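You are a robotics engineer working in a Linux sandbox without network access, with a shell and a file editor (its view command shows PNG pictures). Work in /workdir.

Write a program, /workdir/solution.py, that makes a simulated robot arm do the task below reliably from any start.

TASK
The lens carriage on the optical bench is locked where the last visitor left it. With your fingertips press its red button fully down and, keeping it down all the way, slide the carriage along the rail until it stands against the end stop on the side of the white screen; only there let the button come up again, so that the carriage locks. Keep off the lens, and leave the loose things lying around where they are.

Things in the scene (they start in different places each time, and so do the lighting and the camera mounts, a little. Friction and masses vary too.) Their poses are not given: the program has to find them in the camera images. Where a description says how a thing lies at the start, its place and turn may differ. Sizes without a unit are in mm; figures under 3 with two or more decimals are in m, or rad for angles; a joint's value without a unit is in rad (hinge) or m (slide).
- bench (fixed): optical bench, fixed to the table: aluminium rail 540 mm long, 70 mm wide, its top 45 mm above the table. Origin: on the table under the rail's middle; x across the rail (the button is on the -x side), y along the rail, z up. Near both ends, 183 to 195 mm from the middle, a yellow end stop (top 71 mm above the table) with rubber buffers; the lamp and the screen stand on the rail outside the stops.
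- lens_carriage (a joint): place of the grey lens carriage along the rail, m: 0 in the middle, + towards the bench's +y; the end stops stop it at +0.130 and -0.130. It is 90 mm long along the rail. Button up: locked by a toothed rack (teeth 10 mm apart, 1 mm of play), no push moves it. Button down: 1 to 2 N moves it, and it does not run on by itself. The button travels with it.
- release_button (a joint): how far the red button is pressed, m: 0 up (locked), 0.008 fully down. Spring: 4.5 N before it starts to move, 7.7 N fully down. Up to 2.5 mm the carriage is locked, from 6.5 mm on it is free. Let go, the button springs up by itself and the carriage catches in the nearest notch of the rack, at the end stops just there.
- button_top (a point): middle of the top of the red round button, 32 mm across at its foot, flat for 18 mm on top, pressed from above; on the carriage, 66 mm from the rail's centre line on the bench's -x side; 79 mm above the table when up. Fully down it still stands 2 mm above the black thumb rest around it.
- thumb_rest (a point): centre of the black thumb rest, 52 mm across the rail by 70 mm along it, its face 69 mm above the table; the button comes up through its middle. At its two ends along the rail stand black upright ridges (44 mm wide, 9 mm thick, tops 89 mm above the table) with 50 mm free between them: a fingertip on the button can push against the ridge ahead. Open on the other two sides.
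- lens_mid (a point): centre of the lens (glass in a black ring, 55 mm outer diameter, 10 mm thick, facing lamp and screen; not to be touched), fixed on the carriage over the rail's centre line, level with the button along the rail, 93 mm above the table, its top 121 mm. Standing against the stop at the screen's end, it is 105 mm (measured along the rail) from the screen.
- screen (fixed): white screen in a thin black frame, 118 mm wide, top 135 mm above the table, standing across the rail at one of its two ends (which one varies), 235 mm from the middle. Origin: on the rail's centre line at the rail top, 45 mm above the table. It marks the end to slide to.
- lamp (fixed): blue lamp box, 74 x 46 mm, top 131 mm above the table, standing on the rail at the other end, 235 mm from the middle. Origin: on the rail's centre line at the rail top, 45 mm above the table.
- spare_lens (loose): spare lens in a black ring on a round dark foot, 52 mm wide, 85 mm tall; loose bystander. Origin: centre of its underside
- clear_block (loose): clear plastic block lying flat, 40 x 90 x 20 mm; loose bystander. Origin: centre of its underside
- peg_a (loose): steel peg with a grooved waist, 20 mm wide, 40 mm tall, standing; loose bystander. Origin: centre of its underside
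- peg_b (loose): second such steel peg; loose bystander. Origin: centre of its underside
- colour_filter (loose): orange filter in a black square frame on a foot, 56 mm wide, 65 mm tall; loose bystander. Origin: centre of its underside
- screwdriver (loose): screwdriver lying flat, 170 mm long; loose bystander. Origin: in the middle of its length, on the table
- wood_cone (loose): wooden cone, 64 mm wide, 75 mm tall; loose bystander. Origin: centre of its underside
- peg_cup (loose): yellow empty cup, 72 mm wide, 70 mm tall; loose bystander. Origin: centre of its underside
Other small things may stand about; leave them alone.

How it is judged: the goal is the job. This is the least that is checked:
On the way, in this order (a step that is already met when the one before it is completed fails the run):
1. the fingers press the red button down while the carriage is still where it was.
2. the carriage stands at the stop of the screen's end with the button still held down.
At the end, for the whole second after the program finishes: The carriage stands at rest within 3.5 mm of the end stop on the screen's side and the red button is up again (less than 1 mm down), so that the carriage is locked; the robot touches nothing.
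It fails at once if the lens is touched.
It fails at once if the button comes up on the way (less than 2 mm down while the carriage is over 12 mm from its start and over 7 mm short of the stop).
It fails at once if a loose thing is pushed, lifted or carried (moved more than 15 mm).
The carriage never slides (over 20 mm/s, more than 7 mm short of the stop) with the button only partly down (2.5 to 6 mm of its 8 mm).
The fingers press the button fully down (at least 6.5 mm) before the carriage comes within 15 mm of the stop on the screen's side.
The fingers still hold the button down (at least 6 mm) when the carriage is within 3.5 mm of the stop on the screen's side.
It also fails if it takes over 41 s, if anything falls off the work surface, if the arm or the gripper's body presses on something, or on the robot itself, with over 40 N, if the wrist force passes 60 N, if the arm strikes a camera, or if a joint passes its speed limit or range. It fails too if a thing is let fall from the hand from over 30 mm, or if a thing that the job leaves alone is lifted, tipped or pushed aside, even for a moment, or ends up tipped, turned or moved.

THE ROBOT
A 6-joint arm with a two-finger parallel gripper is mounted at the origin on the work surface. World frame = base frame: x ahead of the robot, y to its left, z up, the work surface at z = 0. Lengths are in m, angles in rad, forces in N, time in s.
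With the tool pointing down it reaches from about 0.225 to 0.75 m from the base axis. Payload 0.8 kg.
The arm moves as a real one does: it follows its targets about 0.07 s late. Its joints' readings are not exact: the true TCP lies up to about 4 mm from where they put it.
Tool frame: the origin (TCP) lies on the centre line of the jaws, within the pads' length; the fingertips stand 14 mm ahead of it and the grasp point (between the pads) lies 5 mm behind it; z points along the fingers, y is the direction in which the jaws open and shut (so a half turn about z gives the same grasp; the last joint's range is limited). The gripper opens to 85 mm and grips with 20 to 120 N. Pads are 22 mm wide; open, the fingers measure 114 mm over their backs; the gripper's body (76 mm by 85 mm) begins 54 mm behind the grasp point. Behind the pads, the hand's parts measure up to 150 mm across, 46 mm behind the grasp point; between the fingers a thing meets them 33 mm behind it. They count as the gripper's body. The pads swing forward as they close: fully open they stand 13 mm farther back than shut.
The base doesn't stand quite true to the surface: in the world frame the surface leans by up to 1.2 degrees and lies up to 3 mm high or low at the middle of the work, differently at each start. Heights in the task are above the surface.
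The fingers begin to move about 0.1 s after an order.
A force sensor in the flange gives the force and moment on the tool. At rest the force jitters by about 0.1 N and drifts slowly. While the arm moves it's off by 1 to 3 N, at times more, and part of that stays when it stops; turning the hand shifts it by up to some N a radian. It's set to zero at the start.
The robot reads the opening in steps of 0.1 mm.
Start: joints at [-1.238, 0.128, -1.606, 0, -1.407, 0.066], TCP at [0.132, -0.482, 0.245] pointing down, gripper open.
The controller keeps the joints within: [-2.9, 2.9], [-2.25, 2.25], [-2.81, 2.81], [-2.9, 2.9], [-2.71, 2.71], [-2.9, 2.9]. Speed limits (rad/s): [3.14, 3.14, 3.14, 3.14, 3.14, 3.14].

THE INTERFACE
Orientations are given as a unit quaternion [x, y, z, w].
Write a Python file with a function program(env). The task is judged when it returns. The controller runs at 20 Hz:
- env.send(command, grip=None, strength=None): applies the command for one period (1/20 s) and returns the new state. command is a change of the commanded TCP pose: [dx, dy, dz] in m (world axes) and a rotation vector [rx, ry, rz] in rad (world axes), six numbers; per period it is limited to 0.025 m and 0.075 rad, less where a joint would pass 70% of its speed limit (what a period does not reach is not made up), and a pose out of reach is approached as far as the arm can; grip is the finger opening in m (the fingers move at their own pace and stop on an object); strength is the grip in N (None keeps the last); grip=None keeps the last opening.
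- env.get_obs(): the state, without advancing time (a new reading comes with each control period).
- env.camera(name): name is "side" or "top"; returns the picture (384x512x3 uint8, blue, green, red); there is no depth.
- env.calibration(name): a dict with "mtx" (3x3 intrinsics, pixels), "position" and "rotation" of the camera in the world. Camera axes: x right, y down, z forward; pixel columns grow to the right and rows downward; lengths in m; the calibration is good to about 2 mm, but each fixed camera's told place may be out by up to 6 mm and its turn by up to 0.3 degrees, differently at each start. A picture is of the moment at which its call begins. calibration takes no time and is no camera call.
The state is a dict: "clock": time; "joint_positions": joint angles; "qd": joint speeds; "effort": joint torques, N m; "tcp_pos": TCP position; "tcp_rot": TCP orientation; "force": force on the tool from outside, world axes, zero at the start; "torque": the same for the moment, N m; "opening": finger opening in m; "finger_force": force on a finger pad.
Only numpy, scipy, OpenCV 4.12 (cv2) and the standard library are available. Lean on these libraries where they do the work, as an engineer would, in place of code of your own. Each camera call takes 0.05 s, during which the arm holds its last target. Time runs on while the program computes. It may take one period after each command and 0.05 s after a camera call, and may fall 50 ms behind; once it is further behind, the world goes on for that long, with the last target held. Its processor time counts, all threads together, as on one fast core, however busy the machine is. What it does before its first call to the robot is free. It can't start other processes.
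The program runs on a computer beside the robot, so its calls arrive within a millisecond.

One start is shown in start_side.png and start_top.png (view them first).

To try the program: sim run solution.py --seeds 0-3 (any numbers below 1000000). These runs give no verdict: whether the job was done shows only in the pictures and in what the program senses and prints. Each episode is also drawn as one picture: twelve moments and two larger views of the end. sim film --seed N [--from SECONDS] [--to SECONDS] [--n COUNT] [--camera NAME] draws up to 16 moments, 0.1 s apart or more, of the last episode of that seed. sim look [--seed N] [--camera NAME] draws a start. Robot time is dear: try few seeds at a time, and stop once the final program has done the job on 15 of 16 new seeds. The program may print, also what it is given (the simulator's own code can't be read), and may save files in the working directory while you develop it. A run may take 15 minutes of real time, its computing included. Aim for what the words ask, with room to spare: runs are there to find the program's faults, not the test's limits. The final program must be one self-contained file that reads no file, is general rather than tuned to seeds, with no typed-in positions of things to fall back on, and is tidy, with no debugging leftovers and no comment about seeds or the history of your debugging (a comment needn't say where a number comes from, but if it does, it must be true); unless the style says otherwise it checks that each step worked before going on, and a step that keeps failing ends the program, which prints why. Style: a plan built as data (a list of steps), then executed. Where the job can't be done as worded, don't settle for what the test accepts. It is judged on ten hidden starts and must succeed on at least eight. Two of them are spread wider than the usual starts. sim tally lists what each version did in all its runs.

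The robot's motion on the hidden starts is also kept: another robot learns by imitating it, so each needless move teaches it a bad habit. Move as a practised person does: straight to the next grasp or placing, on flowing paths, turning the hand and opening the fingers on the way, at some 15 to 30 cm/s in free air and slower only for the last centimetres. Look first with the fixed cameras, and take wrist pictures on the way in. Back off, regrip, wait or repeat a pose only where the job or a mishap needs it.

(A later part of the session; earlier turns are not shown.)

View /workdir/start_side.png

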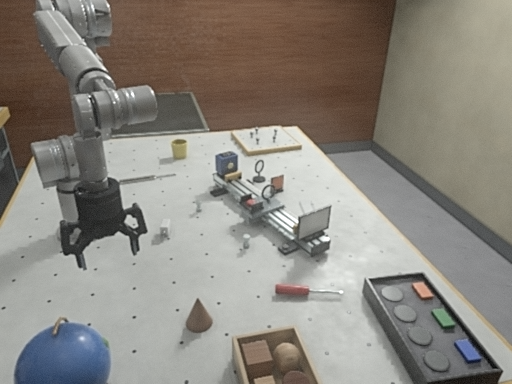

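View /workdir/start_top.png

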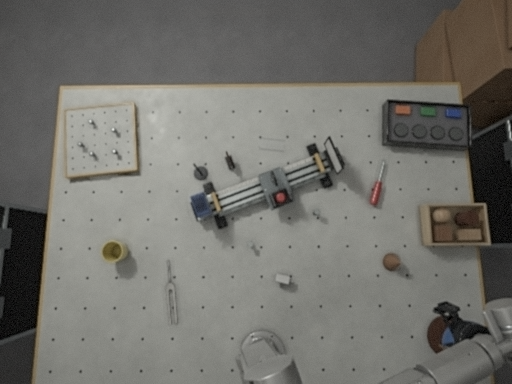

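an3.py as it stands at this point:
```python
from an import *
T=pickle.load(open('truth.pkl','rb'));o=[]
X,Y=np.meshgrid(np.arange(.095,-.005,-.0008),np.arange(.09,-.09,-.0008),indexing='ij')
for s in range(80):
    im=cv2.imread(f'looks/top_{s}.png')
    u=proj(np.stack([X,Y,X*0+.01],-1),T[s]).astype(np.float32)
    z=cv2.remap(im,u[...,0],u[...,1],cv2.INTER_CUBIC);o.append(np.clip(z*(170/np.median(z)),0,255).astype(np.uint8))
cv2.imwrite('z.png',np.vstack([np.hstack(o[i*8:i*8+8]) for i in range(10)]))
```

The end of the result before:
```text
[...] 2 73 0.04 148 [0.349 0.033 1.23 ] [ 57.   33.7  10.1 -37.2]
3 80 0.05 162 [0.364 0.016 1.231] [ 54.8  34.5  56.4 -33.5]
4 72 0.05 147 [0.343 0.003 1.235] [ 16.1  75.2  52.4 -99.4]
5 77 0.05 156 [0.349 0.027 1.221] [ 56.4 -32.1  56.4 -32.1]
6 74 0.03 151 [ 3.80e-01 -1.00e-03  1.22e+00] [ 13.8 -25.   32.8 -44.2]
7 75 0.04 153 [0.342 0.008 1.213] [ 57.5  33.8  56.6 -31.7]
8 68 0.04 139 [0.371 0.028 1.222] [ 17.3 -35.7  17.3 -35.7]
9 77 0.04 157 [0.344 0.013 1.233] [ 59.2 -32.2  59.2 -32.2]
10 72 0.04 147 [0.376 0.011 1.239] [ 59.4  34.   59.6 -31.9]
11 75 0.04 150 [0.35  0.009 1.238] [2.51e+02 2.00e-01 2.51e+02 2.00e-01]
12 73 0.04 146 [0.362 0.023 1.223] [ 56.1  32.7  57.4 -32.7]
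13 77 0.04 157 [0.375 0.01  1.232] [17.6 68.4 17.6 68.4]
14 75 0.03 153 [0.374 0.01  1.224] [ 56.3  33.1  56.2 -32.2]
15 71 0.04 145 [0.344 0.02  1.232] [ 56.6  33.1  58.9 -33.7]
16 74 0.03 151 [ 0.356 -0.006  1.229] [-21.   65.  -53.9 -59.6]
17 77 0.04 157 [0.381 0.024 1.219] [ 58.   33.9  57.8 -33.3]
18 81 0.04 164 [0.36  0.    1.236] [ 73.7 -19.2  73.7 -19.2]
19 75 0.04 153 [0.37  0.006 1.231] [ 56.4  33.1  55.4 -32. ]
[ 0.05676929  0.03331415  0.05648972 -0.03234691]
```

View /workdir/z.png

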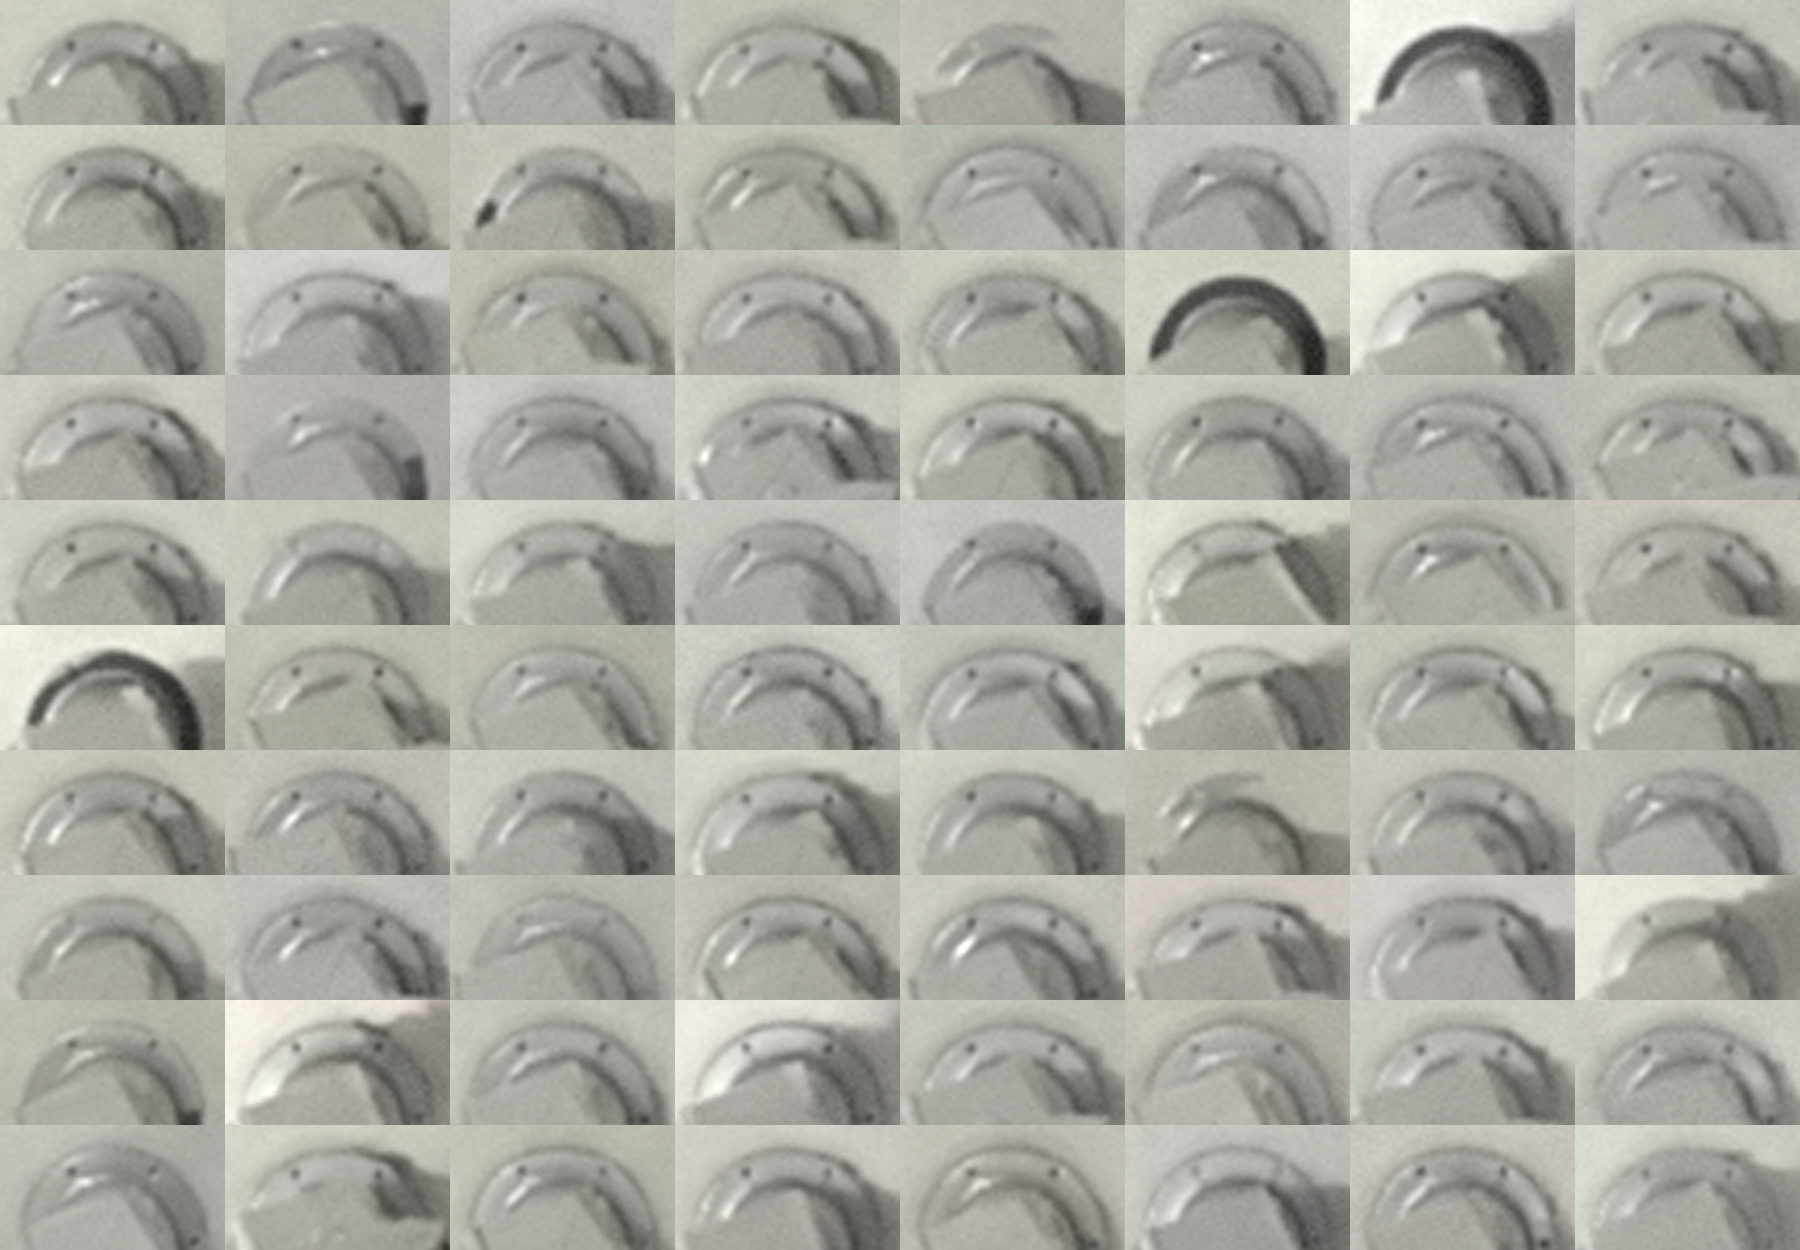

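```bash
cd /workdir; cat > solution.py <<'E'
"""Press the lens carriage's release button, slide the carriage to the screen's stop, let it lock.

The bench is found in the top picture. The shut fingertips, lined up with the rail, come down on
the button between its ridges. Pressing, sliding and letting go are guided by the wrist force.
"""
from dataclasses import dataclass
from itertools import combinations, product

import cv2
import numpy as np
from scipy import ndimage
from scipy.interpolate import BPoly
from scipy.spatial.transform import Rotation, Slerp

DT = 0.05
UP = np.array([0.0, 0.0, 1.0])

# The bench, m.
BUTTON_Z, BUTTON_OFFSET, BUTTON_STROKE = 0.079, 0.066, 0.008
RIDGE_Z = 0.089
STOP_Z, STOP_Y = 0.071, 0.189
LAMP_Z, LAMP_Y = 0.120, 0.235
CARRIAGE_END = 0.130

# The robot, m: fingertips ahead of the TCP, and the two front bolt heads of its base flange.
TIP = 0.014
BASE_BOLTS = np.array([[0.0565, 0.0328, 0.010], [0.0565, -0.0328, 0.010]])


class StepFailed(Exception):
    """A step did not have the effect it is there for."""


# ------------------------------------------------------------------ seeing

class Camera:
    """Pinhole model of a fixed camera."""

    def __init__(self, calibration):
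        self.mtx = np.asarray(calibration["mtx"], float)
        self.position = np.array(calibration["position"], float)
        self.rot = Rotation.from_quat(calibration["rotation"]).as_matrix()

    def sample(self, picture, points):
        """Values of a one-channel picture at world points."""
        p = (points - self.position) @ self.rot @ self.mtx.T
        return ndimage.map_coordinates(picture, [p[..., 1] / p[..., 2], p[..., 0] / p[..., 2]],
                                       order=1, mode="nearest")

    def locate(self, pixel, z):
        """The point at height z that is seen at a pixel."""
        ray = self.rot @ np.linalg.solve(self.mtx, [*pixel, 1.0])
        return self.position + ray * (z - self.position[2]) / ray[2]


@dataclass
class Bench:
    button: np.ndarray   # middle of the button's top
    ahead: np.ndarray    # unit vector along the rail, towards the screen
    travel: float        # from the carriage's place to the screen's stop


def camera_shift(grey, camera):
    """Error in the camera's told place, from the robot's base bolts; None if they do not show."""
    log = np.log(grey + 10)
    xx, yy, xy = (ndimage.gaussian_filter(log, 1.0, order=o) for o in ((0, 2), (2, 0), (1, 1)))
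    dark_spot = (xx + yy) / 2 - np.hypot((xx - yy) / 2, xy)
    steps = np.arange(-0.016, 0.0161, 0.0005)
    shifts = np.array([(x, y, 0.0) for x, y in product(steps, steps)])
    score = camera.sample(dark_spot, BASE_BOLTS[:, None] + shifts).min(axis=0)
    best = shifts[score.argmax()]
    rival = score[np.linalg.norm(shifts - best, axis=1) > 0.006].max()
    return best if score.max() > max(0.004, 2 * rival) else None


def blobs(colour, threshold, areas, camera, z):
    """Centres, placed at height z, of the patches of a colour map with an area (px) in range."""
    count, labels, stats, _ = cv2.connectedComponentsWithStats((colour > threshold).astype(np.uint8))
    keep = [i for i in range(1, count) if areas[0] <= stats[i, cv2.CC_STAT_AREA] <= areas[1]]
    weight = np.minimum(colour, 2 * threshold) - threshold
    return [camera.locate((u, v), z) for v, u in ndimage.center_of_mass(weight, labels, keep)]


def rail_direction(grey, camera, middle, guess):
    """Direction near the guess along which the rail's grooves and edges line up most sharply."""
    along, across = np.meshgrid(np.arange(-0.17, 0.171, 0.004), np.arange(-0.03, 0.031, 0.001))
    origin = np.array([*middle[:2], RAIL_Z])

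    def sharpness(d):
        strip = camera.sample(grey, origin + along[..., None] * d + across[..., None] * np.cross(UP, d))
        return np.sum(np.diff(strip.mean(axis=1)) ** 2)

    turns = Rotation.from_rotvec(np.outer(np.radians(np.arange(-2, 2.01, 0.1)), UP))
    return max(turns.apply(guess), key=sharpness)


def find_bench(picture, calibration):
    """Pick the two yellow stops, red button and blue lamp that best fit the bench's layout."""
    camera = Camera(calibration)
    grey = cv2.cvtColor(picture, cv2.COLOR_BGR2GRAY).astype(np.float32)
    shift = camera_shift(grey, camera)
    if shift is not None:
        camera.position -= shift

    smooth = cv2.GaussianBlur(picture.astype(np.float32), (0, 0), 0.7)
    rows, cols = grey.shape
    table = np.median(smooth[rows // 4:-rows // 4:4, cols // 4:-cols // 4:4], axis=(0, 1))
    b, g, r = cv2.split(smooth / table)
    total = b + g + r + 0.2
    buttons = blobs((r - np.maximum(g, b)) / total, 0.08, (35, 150), camera, BUTTON_Z - 0.002)
    stops = blobs((np.minimum(r, g) - b) / total, 0.04, (25, 220), camera, STOP_Z)
    lamps = blobs((b - np.maximum(r, g)) / total, 0.03, (30, 700), camera, LAMP_Z)

    fits = []
    for (one, other), lamp in product(combinations(stops, 2), lamps):
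        middle, span = (one + other) / 2, np.linalg.norm(other - one)
        ahead = (other - one) / span * np.sign((other - one) @ (middle - lamp))
        span_error = abs(span - 2 * STOP_Y)
        lamp_error = np.linalg.norm((middle - LAMP_Y * ahead - lamp)[:2])
        if span_error > 0.020 or lamp_error > 0.040:
            continue
        for button in buttons:
            side_error = abs(abs((button - middle) @ np.cross(UP, ahead)) - BUTTON_OFFSET)
            if side_error < 0.012 and abs((button - middle) @ ahead) < CARRIAGE_END + 0.010:
                fits.append((span_error + side_error + lamp_error / 4, button, middle, ahead))
    if not fits:
        raise StepFailed("the button, end stops and lamp were not all found in the top picture")
    _, button, middle, ahead = min(fits, key=lambda fit: fit[0])
    global DBG; DBG=(shift,ahead,middle,len(fits),_)
    ahead = rail_direction(grey, camera, middle, ahead)
    return Bench(np.array([*button[:2], BUTTON_Z]), ahead, CARRIAGE_END - (button - middle) @ ahead)
E
sed -i 's/^RIDGE_Z = 0.089/RAIL_Z, RIDGE_Z = 0.045, 0.089/' solution.py
cat > tp.py <<'E'
import solution as S,pickle,cv2,numpy as np,time
T=pickle.load(open('truth.pkl','rb'));rng=np.random.default_rng(0);E=[]
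for s in range(80):
    im=cv2.imread(f'looks/top_{s}.png');c=dict(T[s]);e=np.r_[rng.uniform(-.01,.01,2),0];c['position']=c['position']+e
    t=time.time()
    try: b=S.find_bench(im,c)
    except S.StepFailed as x: print(s,x);continue
    t=time.time()-t
    sh,a,m,n,err=S.DBG
    print(s,None if sh is None else ((sh-e)[:2]*1000).round(1),b.button[:2].round(3),'yaw %.1f d %.2f trav %.1f side %.1f n %d err %.1f t %.2f'%(np.degrees(np.arctan2(b.ahead[1],b.ahead[0])),np.degrees(np.cross(a,b.ahead)[2]),b.travel*1000,1000*abs((b.button-m)@np.cross(S.UP,b.ahead)),n,err*1000,t))
E
python3 tp.py
```

```text
0 [1.8 0.6] [ 0.449 -0.103] yaw -97.6 d -0.90 trav 71.3 side 64.2 n 1 err 5.5 t 0.05
1 [3.7 0.7] [ 0.445 -0.027] yaw -66.2 d -0.20 trav 158.5 side 65.8 n 1 err 4.6 t 0.04
2 [-0.8  1.2] [0.496 0.064] yaw -81.7 d -0.10 trav 150.0 side 64.7 n 1 err 4.0 t 0.04
3 [-1.1  0.9] [0.47  0.002] yaw -97.9 d -0.10 trav 140.8 side 66.1 n 1 err 3.4 t 0.04
4 None [0.462 0.142] yaw -94.9 d -0.50 trav 164.2 side 64.8 n 1 err 4.7 t 0.04
5 [-0.3  0.4] [0.487 0.161] yaw 95.8 d -0.50 trav 67.2 side 65.4 n 1 err 5.0 t 0.04
6 [0.4 5.8] [ 0.444 -0.036] yaw 93.8 d -0.40 trav 70.2 side 66.3 n 1 err 5.4 t 0.04
7 [-0.6 -0. ] [ 0.497 -0.023] yaw -94.6 d -0.50 trav 121.6 side 64.2 n 1 err 5.5 t 0.04
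8 [1.7 1.2] [0.529 0.08 ] yaw 94.2 d -0.50 trav 165.9 side 64.9 n 1 err 5.1 t 0.04
9 [ 2.5 -0.5] [0.468 0.036] yaw 115.2 d 0.10 trav 88.8 side 64.5 n 1 err 6.9 t 0.04
10 [ 2.4 -1. ] [ 0.519 -0.019] yaw -97.5 d -0.50 trav 159.4 side 65.0 n 1 err 4.4 t 0.04
11 [0.6 2.1] [ 0.451 -0.069] yaw 45.5 d -0.60 trav 156.7 side 65.2 n 1 err 3.1 t 0.04
12 [1.2 1.8] [ 0.453 -0.034] yaw -88.7 d 0.10 trav 100.7 side 65.8 n 1 err 4.1 t 0.04
13 [2.1 0.9] [0.542 0.012] yaw -80.4 d 2.00 trav 122.1 side 72.1 n 1 err 15.5 t 0.04
14 [0.8 2. ] [ 0.544 -0.094] yaw 81.7 d -0.60 trav 96.8 side 65.3 n 1 err 7.7 t 0.04
15 [0.2 1.2] [0.507 0.071] yaw 61.0 d 0.20 trav 77.3 side 64.5 n 1 err 6.3 t 0.04
16 [3.3 0.1] [0.534 0.049] yaw -76.4 d -0.50 trav 151.0 side 64.9 n 1 err 5.2 t 0.04
17 [-0.5  1.8] [0.563 0.092] yaw 85.0 d 0.20 trav 68.2 side 65.8 n 1 err 5.0 t 0.04
18 [0.8 1.7] [0.483 0.021] yaw 87.4 d -0.50 trav 77.7 side 66.3 n 1 err 5.1 t 0.04
19 [0.3 1.8] [0.414 0.081] yaw 96.8 d -0.90 trav 118.5 side 60.9 n 1 err 7.4 t 0.04
20 [1.6 0.1] [ 0.448 -0.135] yaw 67.3 d -0.20 trav 176.7 side 62.5 n 1 err 9.1 t 0.04
21 the button, end stops and lamp were not all found in the top picture
22 [0.2 0.7] [ 0.544 -0.053] yaw 97.5 d -1.00 trav 147.2 side 66.8 n 1 err 6.1 t 0.04
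23 [2.5 1. ] [ 0.51  -0.015] yaw -116.2 d -1.00 trav 121.2 side 67.5 n 1 err 4.0 t 0.04
24 [-0.2  0.8] [ 0.441 -0.042] yaw -68.9 d -0.10 trav 73.4 side 68.0 n 1 err 5.3 t 0.04
25 [3.3 0.7] [0.552 0.06 ] yaw -104.8 d 0.70 trav 162.1 side 67.3 n 1 err 9.4 t 0.04
26 [-0.  -0.2] [ 0.53  -0.104] yaw 93.6 d 1.10 trav 128.3 side 67.7 n 1 err 9.6 t 0.04
27 [-0.7  0.5] [0.521 0.1  ] yaw -74.8 d -0.40 trav 182.1 side 64.4 n 1 err 5.7 t 0.04
28 [-0.5  1.6] [0.592 0.004] yaw -85.6 d -0.20 trav 81.5 side 65.8 n 1 err 2.8 t 0.04
29 [1.9 1. ] [ 0.475 -0.036] yaw -88.0 d -0.10 trav 171.8 side 65.7 n 1 err 4.4 t 0.04
30 [-0.6  0. ] [ 0.479 -0.04 ] yaw 89.0 d 1.40 trav 139.0 side 68.6 n 1 err 6.9 t 0.04
31 [-0.8  1.9] [0.537 0.021] yaw -92.9 d -0.10 trav 102.4 side 64.2 n 1 err 2.5 t 0.04
32 [1.5 1.1] [0.491 0.027] yaw 94.6 d 0.00 trav 75.8 side 65.8 n 1 err 6.1 t 0.04
33 None [0.429 0.064] yaw -94.5 d 0.00 trav 112.5 side 66.1 n 1 err 3.2 t 0.04
34 [1.2 1.4] [0.441 0.06 ] yaw 85.3 d -0.30 trav 167.1 side 64.8 n 1 err 4.3 t 0.04
35 the button, end stops and lamp were not all found in the top picture
36 [4.7 1.9] [0.484 0.02 ] yaw -76.2 d 1.10 trav 179.3 side 67.2 n 1 err 7.3 t 0.04
37 [1.5 0.5] [ 0.425 -0.052] yaw -105.4 d -2.00 trav 90.1 side 64.9 n 1 err 3.7 t 0.04
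38 [-0.4 -0.4] [ 0.471 -0.078] yaw 73.9 d 1.60 trav 109.8 side 69.0 n 1 err 9.9 t 0.04
39 [-1.  -0.7] [0.465 0.035] yaw 88.9 d -0.50 trav 154.8 side 65.9 n 1 err 6.4 t 0.04
40 None [0.469 0.084] yaw 98.7 d -0.20 trav 175.4 side 63.5 n 1 err 3.8 t 0.04
41 [ 0.4 -0.7] [0.51  0.127] yaw 95.6 d 0.00 trav 133.4 side 64.2 n 1 err 5.8 t 0.04
42 [ 0.2 -0.2] [0.424 0.069] yaw -67.0 d -0.20 trav 170.2 side 66.3 n 1 err 2.9 t 0.04
43 [0.3 0.9] [ 0.521 -0.075] yaw -90.0 d -0.20 trav 101.4 side 65.4 n 1 err 4.6 t 0.04
44 [-2.3  1.9] [ 0.465 -0.059] yaw -66.9 d -0.80 trav 179.9 side 65.0 n 1 err 5.8 t 0.04
45 [2.5 1.6] [ 0.491 -0.053] yaw 109.9 d 0.10 trav 126.9 side 65.7 n 1 err 4.8 t 0.04
46 [1.2 1.2] [ 0.476 -0.206] yaw -95.8 d -0.70 trav 76.9 side 62.8 n 1 err 10.4 t 0.04
47 None [0.563 0.15 ] yaw -98.4 d -0.50 trav 173.0 side 61.7 n 1 err 6.8 t 0.04
48 [1.5 2. ] [ 0.427 -0.051] yaw 87.3 d -0.40 trav 136.8 side 62.5 n 1 err 6.7 t 0.04
49 [0.7 1.1] [0.457 0.069] yaw -67.0 d 0.80 trav 160.4 side 67.7 n 1 err 8.4 t 0.04
50 [1.9 1.9] [ 0.488 -0.023] yaw -76.3 d -0.40 trav 92.5 side 63.2 n 1 err 5.5 t 0.04
51 [-1.   1.5] [0.474 0.098] yaw 67.5 d -0.60 trav 96.2 side 66.6 n 1 err 2.6 t 0.04
52 [2.7 3.2] [ 0.423 -0.018] yaw -101.6 d -0.70 trav 81.9 side 66.8 n 1 err 3.2 t 0.04
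53 None [0.427 0.032] yaw 102.3 d -0.30 trav 105.4 side 65.2 n 1 err 4.7 t 0.04
54 [0.7 0.9] [ 0.468 -0.007] yaw 110.7 d -1.00 trav 169.5 side 61.0 n 1 err 10.8 t 0.04
55 [ 5.2 -1.6] [ 0.498 -0.019] yaw 78.1 d -0.20 trav 147.3 side 65.3 n 1 err 6.2 t 0.04
56 None [ 0.523 -0.216] yaw -83.0 d -0.30 trav 79.5 side 61.7 n 1 err 9.6 t 0.04
57 [0.3 0.2] [ 0.492 -0.011] yaw 84.8 d -0.30 trav 68.9 side 66.1 n 1 err 8.2 t 0.04
58 [0.4 1.2] [0.428 0.146] yaw 102.0 d 0.80 trav 136.9 side 62.4 n 1 err 9.9 t 0.04
59 [0.2 2.7] [0.469 0.074] yaw 80.8 d -1.90 trav 128.2 side 60.9 n 1 err 8.9 t 0.04
60 [ 0.1 -0.6] [ 0.467 -0.007] yaw -57.7 d 1.40 trav 161.3 side 70.4 n 1 err 13.6 t 0.04
61 [-0.3  1.8] [0.487 0.106] yaw 130.4 d -0.20 trav 107.2 side 65.8 n 1 err 5.0 t 0.04
62 [-0.7  0.7] [ 0.528 -0.014] yaw 83.0 d -0.60 trav 149.0 side 64.9 n 1 err 4.8 t 0.04
63 [1.7 0.5] [ 0.501 -0.029] yaw -84.2 d -0.80 trav 109.3 side 61.9 n 1 err 8.3 t 0.04
64 [2.  0.7] [ 0.515 -0.051] yaw 93.7 d 0.20 trav 177.0 side 64.7 n 1 err 6.9 t 0.04
65 [0.8 1.4] [ 0.544 -0.051] yaw 87.6 d -1.50 trav 128.9 side 67.8 n 1 err 7.4 t 0.04
66 [-0.2  1.3] [ 0.48  -0.017] yaw 91.0 d -0.10 trav 97.3 side 66.2 n 1 err 9.1 t 0.04
67 [ 0.7 -0.3] [ 0.439 -0.051] yaw -126.3 d 0.30 trav 170.2 side 68.8 n 1 err 10.4 t 0.04
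68 the button, end stops and lamp were not all found in the top picture
69 [-0.7  0.1] [0.515 0.063] yaw -65.8 d 0.90 trav 161.8 side 67.6 n 1 err 10.0 t 0.04
70 the button, end stops and lamp were not all found in the top picture
71 the button, end stops and lamp were not all found in the top picture
72 [3.9 1.8] [0.441 0.002] yaw -112.3 d 1.70 trav 122.0 side 68.7 n 1 err 12.5 t 0.04
73 [-1.4  0.5] [0.465 0.026] yaw 96.0 d 0.30 trav 97.1 side 63.8 n 1 err 6.1 t 0.04
74 [2.2 1.9] [0.555 0.143] yaw 102.2 d 0.00 trav 65.8 side 64.1 n 1 err 7.0 t 0.04
75 None [ 0.524 -0.145] yaw -109.3 d -0.70 trav 89.9 side 70.2 n 1 err 9.9 t 0.04
76 [-0.1 -0.1] [ 0.456 -0.051] yaw 79.5 d -0.40 trav 156.9 side 63.6 n 1 err 8.2 t 0.04
77 [14.5 -0.1] [ 0.446 -0.108] yaw -100.3 d -0.90 trav 111.5 side 66.1 n 1 err 2.9 t 0.04
78 [1.1 1. ] [0.466 0.076] yaw -63.2 d 0.50 trav 162.5 side 66.6 n 1 err 6.3 t 0.04
79 the button, end stops and lamp were not all found in the top picture
```

```bash
cd /workdir; python3 -c "
import cv2,numpy as np
out=[]
for s in [21,35,68,70,71,79,13,37]:
    p=cv2.imread(f'looks/top_{s}.png');sl=np.s_[130:260,150:400]
    f=cv2.GaussianBlur(p.astype(np.float32),(0,0),.7);f/=np.median(f[96:-96:4,128:-128:4],axis=(0,1)); b,g,r=cv2.split(f[sl]); t=b+g+r+.2
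    ch=[(r-np.maximum(g,b))/t/.08,(np.minimum(r,g)-b)/t/.04,(b-np.maximum(r,g))/t/.03]
    def v(c):
        o=cv2.cvtColor(np.clip(c*100,0,255).astype(np.uint8),8);o[c>1,0]=0;return o
    out.append(np.hstack([p[sl]]+[v(c) for c in ch]))
cv2.imwrite('z.png',cv2.resize(np.vstack(out),None,fx=1.8,fy=1.8))"
```

View /workdir/z.png

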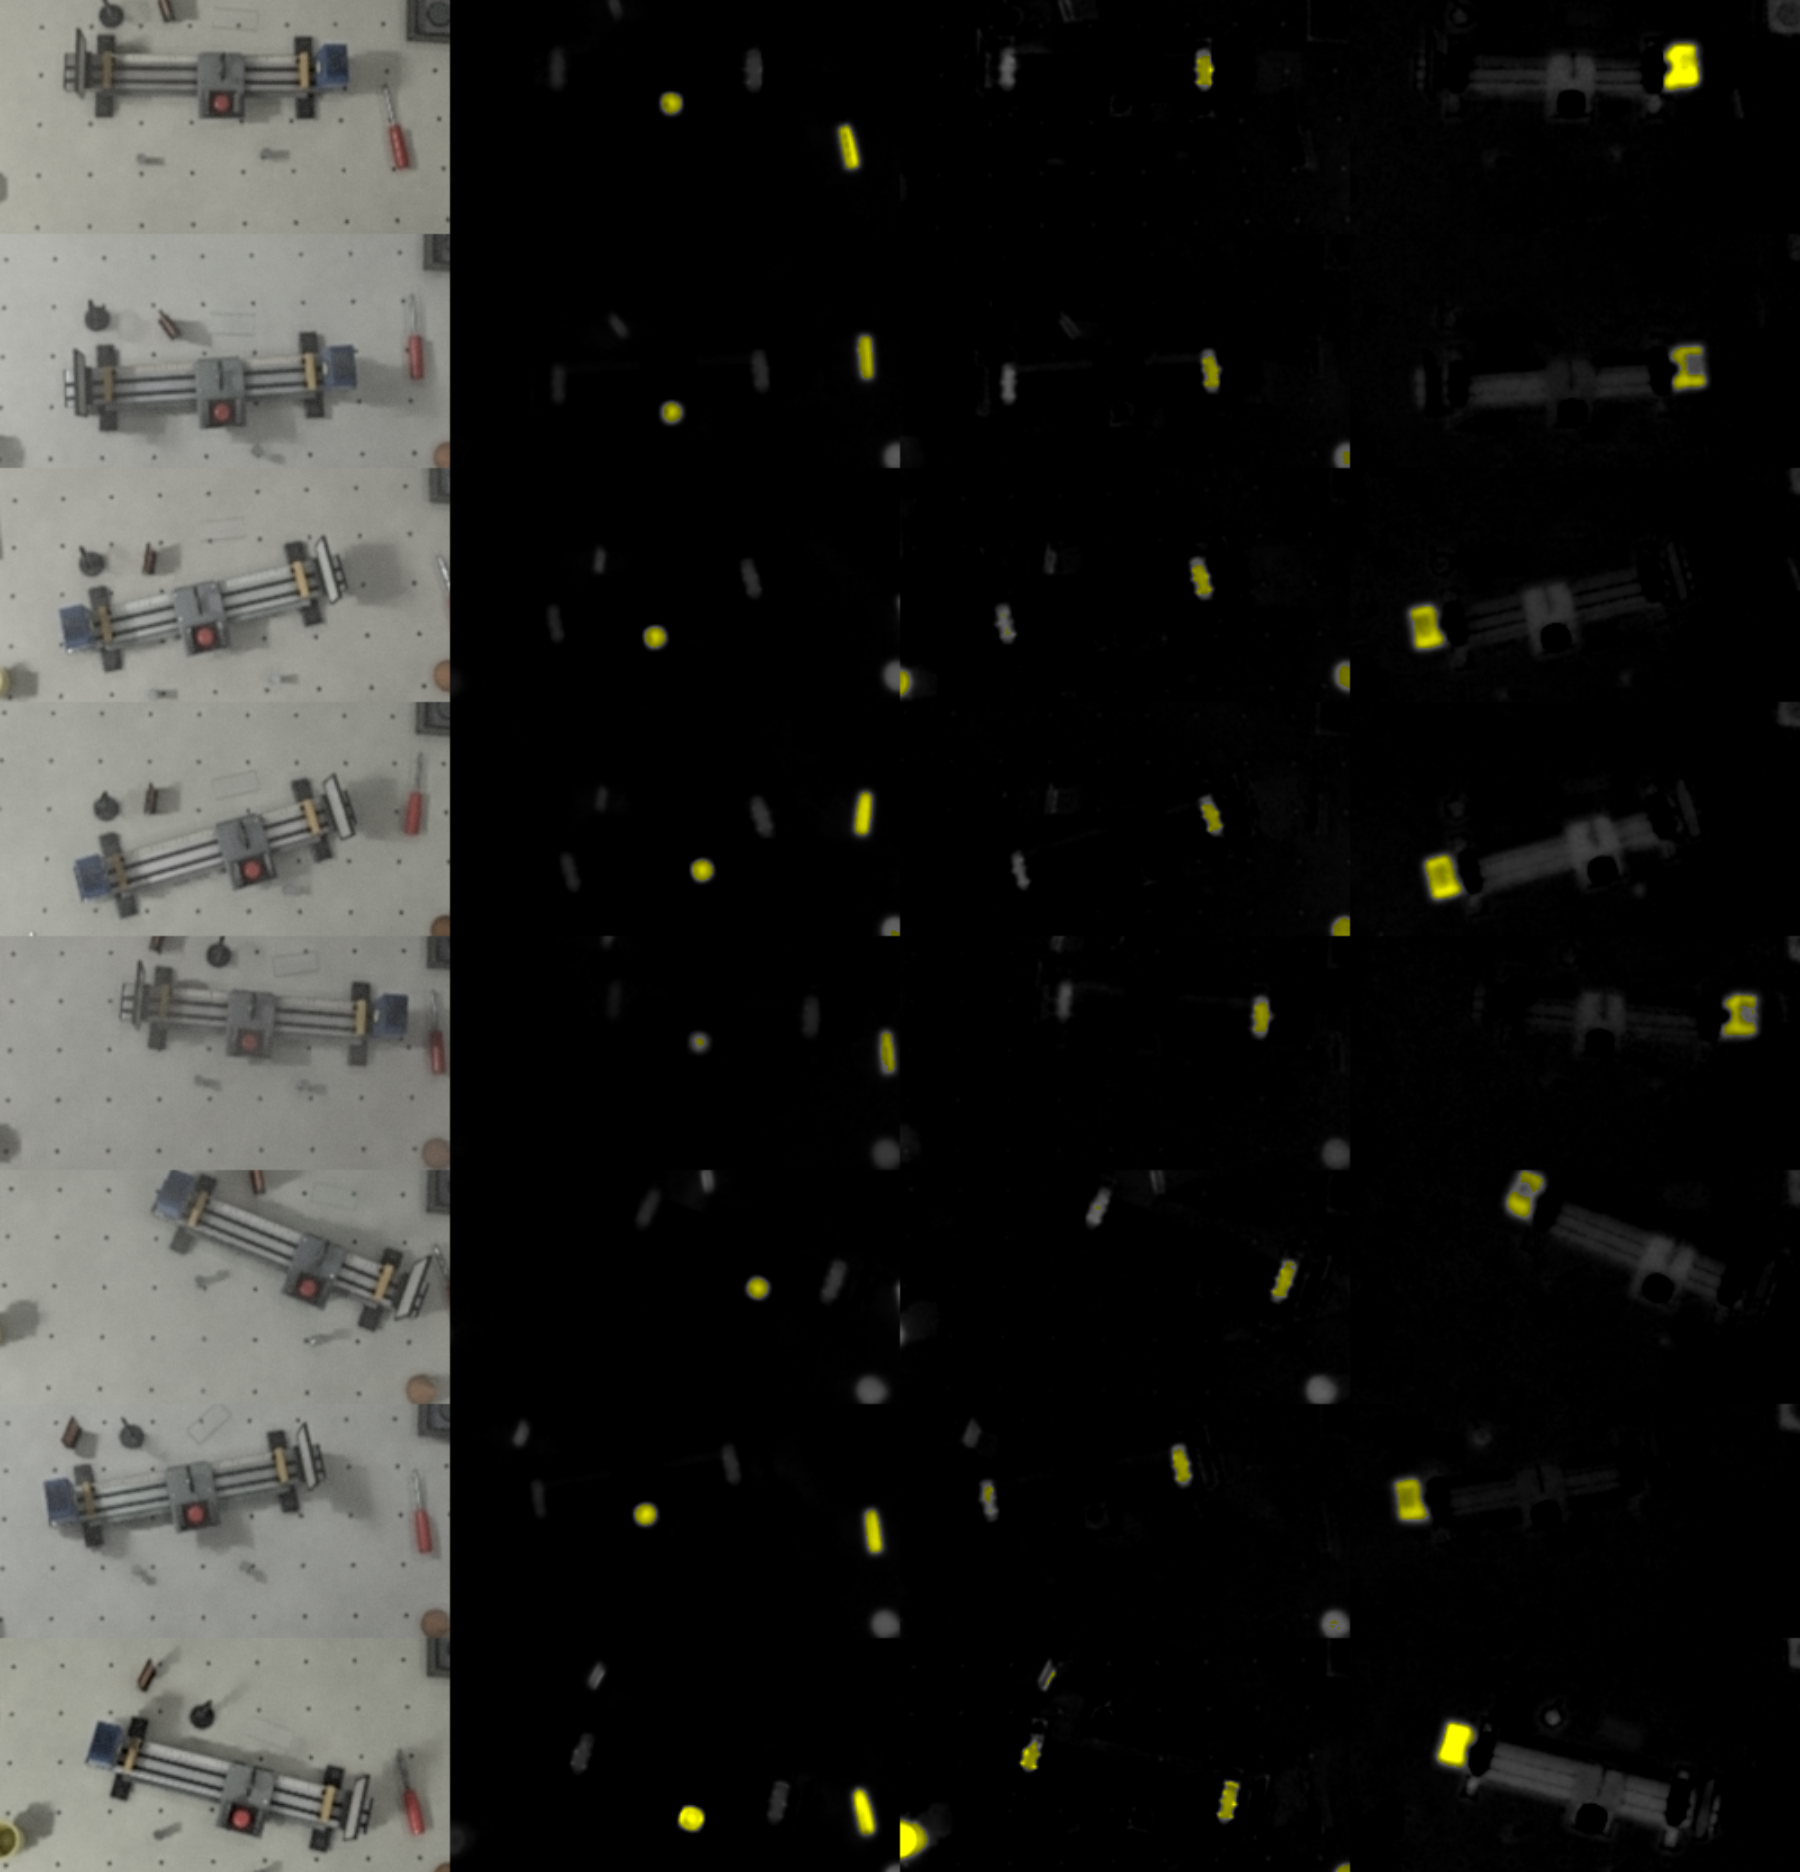

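```bash
cd /workdir; python3 - <<'E'
s=open('solution.py').read()
a=s.index("def blobs");b=s.index("def rail_direction")
s=s[:a]+'''def blobs(colour, floor, areas, camera, z):
    """Centres, placed at height z, of a colour map's patches, each cut at half its own peak."""
    centres = []
    peaks = (colour > floor) & (colour == cv2.dilate(colour, np.ones((15, 15))))
    for v, u in np.argwhere(peaks):
        top, left = max(v - 30, 0), max(u - 30, 0)
        window = colour[top:v + 31, left:u + 31] / colour[v, u]
        labels, _ = ndimage.label(window > 0.45)
        patch = labels == labels[v - top, u - left]
        if areas[0] <= patch.sum() <= areas[1]:
            row, col = ndimage.center_of_mass(patch * (np.minimum(window, 0.7) - 0.4))
            centres.append(camera.locate((left + col, top + row), z))
    return centres


'''+s[b:]
s=s.replace("total = b + g + r + 0.2","total = cv2.GaussianBlur(b + g + r, (0, 0), 2.0) + 0.2")
s=s.replace("0.08, (35, 150)","0.035, (35, 150)").replace("0.04, (25, 220)","0.012, (40, 260)").replace("0.03, (30, 700)","0.022, (60, 700)")
s=s.replace("    return best if","    global SC; SC=(best,score.max(),rival)\n    return best if")
s=s.replace("np.arange(-2, 2.01, 0.1)","np.arange(-3, 3.01, 0.1)")
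open('solution.py','w').write(s)
s=open('tp.py').read()
s=s.replace("print(s,None if sh is None else ((sh-e)[:2]*1000).round(1),","print(s,sh is not None,((S.SC[0]-e)[:2]*1000).round(1),'%.4f %.4f'%S.SC[1:],")
open('tp.py','w').write(s)
E
python3 tp.py
```

```text
0 True [1.8 0.6] 0.0475 0.0070 [ 0.448 -0.103] yaw -97.6 d -0.60 trav 70.7 side 65.9 n 2 err 4.4 t 0.05
1 True [3.7 0.7] 0.0826 0.0016 [ 0.446 -0.026] yaw -66.1 d -0.10 trav 158.7 side 65.2 n 2 err 3.7 t 0.04
2 True [-0.8  1.2] 0.0478 0.0007 [0.496 0.064] yaw -81.7 d -0.30 trav 149.8 side 65.0 n 2 err 3.0 t 0.05
3 True [-1.1  0.9] 0.0187 0.0021 [0.47  0.002] yaw -97.8 d 0.00 trav 140.2 side 67.2 n 2 err 5.1 t 0.04
4 False [-16.9  -5.7] 0.0027 0.0019 [0.462 0.142] yaw -94.8 d -0.50 trav 162.5 side 65.5 n 2 err 3.6 t 0.05
5 True [-0.3  0.4] 0.0572 0.0046 [0.487 0.161] yaw 95.8 d -0.20 trav 68.6 side 65.3 n 2 err 4.4 t 0.04
6 True [0.4 5.8] 0.0209 0.0051 [ 0.444 -0.036] yaw 93.9 d -0.10 trav 70.1 side 67.8 n 4 err 7.3 t 0.05
7 True [-0.6 -0. ] 0.0447 0.0015 [ 0.497 -0.023] yaw -94.6 d -0.20 trav 121.1 side 66.0 n 2 err 3.8 t 0.05
8 True [1.7 1.2] 0.0383 -0.0016 [0.529 0.08 ] yaw 94.3 d -0.20 trav 168.1 side 66.6 n 2 err 5.1 t 0.05
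9 True [ 2.5 -0.5] 0.0638 -0.0011 [0.469 0.037] yaw 115.2 d -0.10 trav 90.1 side 64.5 n 1 err 6.3 t 0.05
10 True [ 2.4 -1. ] 0.0359 0.0007 [ 0.518 -0.018] yaw -97.5 d -0.30 trav 160.0 side 66.5 n 2 err 4.0 t 0.05
11 True [0.6 2.1] 0.0320 0.0014 [ 0.45 -0.07] yaw 45.5 d -0.40 trav 159.1 side 66.9 n 2 err 3.9 t 0.05
12 True [1.2 1.8] 0.0475 0.0004 [ 0.454 -0.034] yaw -88.7 d 0.00 trav 100.2 side 66.0 n 2 err 3.4 t 0.05
13 True [2.1 0.9] 0.0381 0.0040 [0.542 0.012] yaw -80.4 d 0.30 trav 121.5 side 66.5 n 2 err 4.9 t 0.05
14 True [0.8 2. ] 0.0440 0.0037 [ 0.544 -0.094] yaw 81.8 d -0.40 trav 98.4 side 65.9 n 2 err 6.3 t 0.05
15 True [0.2 1.2] 0.0372 0.0003 [0.508 0.072] yaw 61.0 d -0.20 trav 77.9 side 64.6 n 2 err 5.4 t 0.05
16 True [3.3 0.1] 0.0577 0.0001 [0.534 0.049] yaw -76.4 d -0.50 trav 150.8 side 64.3 n 1 err 5.2 t 0.05
17 True [-0.5  1.8] 0.0206 0.0073 [0.562 0.092] yaw 85.0 d 0.00 trav 68.9 side 67.0 n 2 err 5.3 t 0.05
18 True [0.8 1.7] 0.0657 0.0008 [0.484 0.02 ] yaw 87.4 d -0.40 trav 79.5 side 65.9 n 2 err 5.5 t 0.05
19 True [0.3 1.8] 0.0374 0.0034 [0.414 0.082] yaw 96.8 d -0.30 trav 118.8 side 64.1 n 2 err 5.2 t 0.05
20 True [1.6 0.1] 0.0390 -0.0010 [ 0.447 -0.135] yaw 67.3 d 0.00 trav 178.3 side 65.7 n 2 err 5.9 t 0.05
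21 False [ 3.1 -1.3] 0.0170 0.0089 [ 0.577 -0.058] yaw 88.7 d -0.10 trav 158.1 side 65.8 n 2 err 5.9 t 0.05
22 True [0.2 0.7] 0.0564 0.0053 [ 0.544 -0.053] yaw 97.5 d -0.40 trav 148.8 side 67.9 n 2 err 7.1 t 0.05
23 True [2.5 1. ] 0.0291 0.0027 [ 0.509 -0.016] yaw -116.2 d -0.40 trav 120.4 side 68.9 n 2 err 6.2 t 0.05
24 True [-0.2  0.8] 0.0504 0.0034 [ 0.442 -0.043] yaw -68.9 d -0.20 trav 72.0 side 67.1 n 2 err 4.5 t 0.06
25 True [3.3 0.7] 0.0470 0.0033 [0.553 0.06 ] yaw -104.8 d -0.20 trav 161.1 side 65.1 n 2 err 4.1 t 0.05
26 True [-0.  -0.2] 0.0497 0.0029 [ 0.53  -0.104] yaw 93.6 d 0.20 trav 129.7 side 65.2 n 4 err 6.6 t 0.05
27 True [-0.7  0.5] 0.0286 0.0039 [0.522 0.1  ] yaw -74.8 d -0.30 trav 181.2 side 66.1 n 2 err 3.6 t 0.06
28 True [-0.5  1.6] 0.0398 0.0062 [0.592 0.004] yaw -85.6 d -0.20 trav 81.0 side 67.7 n 2 err 5.6 t 0.06
29 True [1.9 1. ] 0.0516 -0.0008 [ 0.476 -0.037] yaw -88.0 d -0.20 trav 171.1 side 66.8 n 2 err 4.7 t 0.05
30 True [-0.6  0. ] 0.0632 0.0029 [ 0.479 -0.04 ] yaw 89.1 d 0.40 trav 139.6 side 65.7 n 2 err 4.7 t 0.05
31 True [-0.8  1.9] 0.0374 0.0062 [0.537 0.02 ] yaw -93.0 d -0.30 trav 101.8 side 65.2 n 2 err 2.6 t 0.05
32 True [1.5 1.1] 0.0522 0.0052 [0.491 0.026] yaw 94.6 d -0.20 trav 78.4 side 66.2 n 2 err 5.2 t 0.06
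33 False [7.  0.2] 0.0049 0.0026 [0.428 0.063] yaw -94.4 d 0.10 trav 111.6 side 67.9 n 2 err 5.6 t 0.05
34 True [1.2 1.4] 0.0210 0.0059 [0.441 0.06 ] yaw 85.4 d 0.00 trav 168.7 side 67.5 n 2 err 4.3 t 0.05
35 True [1.9 2. ] 0.0331 0.0024 [ 0.428 -0.032] yaw 92.7 d 0.10 trav 148.3 side 65.4 n 2 err 6.2 t 0.05
36 True [4.7 1.9] 0.0545 0.0033 [0.485 0.02 ] yaw -76.1 d 0.50 trav 179.7 side 65.7 n 2 err 4.1 t 0.06
37 True [1.5 0.5] 0.0230 0.0071 [ 0.425 -0.052] yaw -105.4 d -1.40 trav 90.6 side 66.0 n 2 err 3.2 t 0.06
38 True [-0.4 -0.4] 0.0766 0.0044 [ 0.471 -0.078] yaw 73.9 d 0.00 trav 110.6 side 64.6 n 2 err 8.1 t 0.05
39 True [-1.  -0.7] 0.0332 -0.0043 [0.465 0.034] yaw 88.9 d -0.40 trav 157.5 side 67.6 n 2 err 7.2 t 0.06
40 False [-0.7  2.6] 0.0140 0.0119 [0.468 0.084] yaw 98.7 d -0.10 trav 177.0 side 65.6 n 2 err 2.8 t 0.05
41 True [ 0.4 -0.7] 0.0748 0.0045 [0.51  0.127] yaw 95.6 d -0.20 trav 137.2 side 66.1 n 2 err 3.7 t 0.05
42 True [ 0.2 -0.2] 0.0388 0.0004 [0.425 0.069] yaw -67.0 d -0.10 trav 170.3 side 64.5 n 2 err 4.4 t 0.05
43 True [0.3 0.9] 0.0651 0.0090 [ 0.521 -0.076] yaw -90.0 d -0.30 trav 100.7 side 65.6 n 2 err 4.2 t 0.06
44 True [-2.3  1.9] 0.0121 -0.0018 [ 0.465 -0.059] yaw -66.9 d -0.50 trav 179.8 side 65.2 n 2 err 5.1 t 0.05
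45 True [2.5 1.6] 0.0473 0.0097 [ 0.491 -0.053] yaw 109.9 d 0.00 trav 128.7 side 66.9 n 2 err 5.9 t 0.05
46 True [1.2 1.2] 0.0233 0.0036 [ 0.477 -0.206] yaw -95.8 d -0.70 trav 77.7 side 65.1 n 2 err 5.1 t 0.06
47 False [-19.1  -6.1] 0.0012 -0.0033 [0.563 0.15 ] yaw -98.4 d -0.70 trav 172.0 side 65.3 n 2 err 2.9 t 0.05
48 True [1.5 2. ] 0.0275 0.0023 [ 0.428 -0.051] yaw 87.3 d -0.50 trav 138.8 side 64.1 n 2 err 5.7 t 0.05
49 True [0.7 1.1] 0.0358 0.0003 [0.458 0.069] yaw -67.0 d 0.20 trav 159.9 side 65.6 n 2 err 4.2 t 0.05
50 True [1.9 1.9] 0.0527 -0.0014 [ 0.489 -0.024] yaw -76.2 d -0.60 trav 91.4 side 64.2 n 2 err 4.5 t 0.05
51 True [-1.   1.5] 0.0450 0.0013 [0.474 0.097] yaw 67.4 d -0.40 trav 98.2 side 68.2 n 2 err 3.9 t 0.05
52 True [2.7 3.2] 0.0149 0.0046 [ 0.423 -0.019] yaw -101.7 d -0.50 trav 81.1 side 67.9 n 2 err 5.4 t 0.04
53 False [ 17.1 -24.6] 0.0025 -0.0005 [0.428 0.032] yaw 102.4 d -0.10 trav 107.9 side 66.9 n 2 err 4.8 t 0.05
54 True [0.7 0.9] 0.0381 0.0079 [ 0.468 -0.006] yaw 110.7 d -0.60 trav 169.5 side 63.3 n 2 err 8.7 t 0.05
55 True [ 5.2 -1.6] 0.0249 0.0076 [ 0.498 -0.019] yaw 78.1 d -0.50 trav 149.0 side 64.7 n 2 err 6.3 t 0.05
56 False [ 4.1 -0.3] 0.0129 0.0074 [ 0.524 -0.216] yaw -83.1 d -0.30 trav 79.2 side 63.9 n 2 err 5.7 t 0.05
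57 True [0.3 0.2] 0.0727 0.0019 [ 0.493 -0.011] yaw 84.8 d -0.20 trav 69.9 side 66.4 n 2 err 7.4 t 0.05
58 True [0.4 1.2] 0.0120 0.0043 [0.428 0.147] yaw 102.0 d 0.00 trav 138.6 side 63.6 n 2 err 5.9 t 0.05
59 True [0.2 2.7] 0.0315 0.0014 [0.469 0.074] yaw 80.8 d -1.00 trav 128.9 side 64.2 n 2 err 6.0 t 0.05
60 True [ 0.1 -0.6] 0.0428 0.0089 [ 0.467 -0.007] yaw -57.7 d 0.20 trav 160.7 side 66.1 n 2 err 3.7 t 0.05
61 True [-0.3  1.8] 0.0200 0.0045 [0.488 0.106] yaw 130.4 d -0.20 trav 108.6 side 66.1 n 1 err 5.7 t 0.05
62 True [-0.7  0.7] 0.0322 0.0112 [ 0.528 -0.014] yaw 83.0 d -0.40 trav 150.2 side 65.9 n 2 err 4.1 t 0.05
63 True [1.7 0.5] 0.0253 0.0100 [ 0.5   -0.029] yaw -84.2 d -0.40 trav 109.4 side 65.6 n 2 err 4.1 t 0.05
64 True [2.  0.7] 0.0455 0.0014 [ 0.515 -0.051] yaw 93.7 d -0.10 trav 179.3 side 66.0 n 2 err 5.3 t 0.05
65 True [0.8 1.4] 0.0590 0.0038 [ 0.544 -0.052] yaw 87.6 d -0.90 trav 129.7 side 68.0 n 2 err 7.1 t 0.05
66 True [-0.2  1.3] 0.0463 0.0039 [ 0.481 -0.018] yaw 91.1 d -0.10 trav 98.9 side 66.0 n 2 err 6.6 t 0.05
67 True [ 0.7 -0.3] 0.0346 0.0090 [ 0.439 -0.051] yaw -126.4 d 0.20 trav 169.9 side 69.5 n 2 err 8.6 t 0.05
68 True [-1.9 -0. ] 0.0319 -0.0026 [0.452 0.015] yaw -78.8 d 0.00 trav 141.4 side 65.7 n 2 err 3.5 t 0.05
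69 True [-0.7  0.1] 0.0498 0.0012 [0.516 0.063] yaw -65.9 d 0.20 trav 160.7 side 65.2 n 2 err 4.6 t 0.05
70 True [-3.1 -0.4] 0.0370 0.0072 [ 0.429 -0.099] yaw -73.6 d 0.10 trav 80.7 side 66.2 n 4 err 3.5 t 0.05
71 True [-0.5 -0.4] 0.0514 0.0017 [ 0.552 -0.074] yaw 84.8 d 0.40 trav 109.4 side 68.6 n 2 err 7.8 t 0.05
72 True [3.9 1.8] 0.0299 0.0030 [0.441 0.003] yaw -112.4 d 0.30 trav 120.9 side 65.4 n 2 err 4.7 t 0.05
73 True [-1.4  0.5] 0.0396 0.0025 [0.465 0.026] yaw 96.1 d 0.20 trav 99.8 side 66.0 n 2 err 4.6 t 0.05
74 True [2.2 1.9] 0.0465 0.0041 [0.556 0.142] yaw 102.2 d -0.20 trav 68.7 side 64.4 n 2 err 5.8 t 0.05
75 False [12.8  2.2] 0.0082 0.0075 [ 0.524 -0.145] yaw -109.3 d -0.30 trav 89.7 side 69.2 n 2 err 8.2 t 0.05
76 True [-0.1 -0.1] 0.0627 0.0029 [ 0.457 -0.052] yaw 79.5 d -0.40 trav 158.5 side 63.8 n 2 err 7.1 t 0.06
77 True [14.5 -0.1] 0.0071 0.0009 [ 0.446 -0.108] yaw -100.3 d -0.30 trav 110.9 side 67.9 n 1 err 5.1 t 0.06
78 True [1.1 1. ] 0.0506 0.0061 [0.467 0.076] yaw -63.3 d 0.10 trav 161.1 side 65.5 n 2 err 4.4 t 0.06
79 True [-0.8  0.3] 0.0243 0.0032 [ 0.543 -0.191] yaw -111.6 d -0.90 trav 69.6 side 66.2 n 2 err 4.8 t 0.05
```

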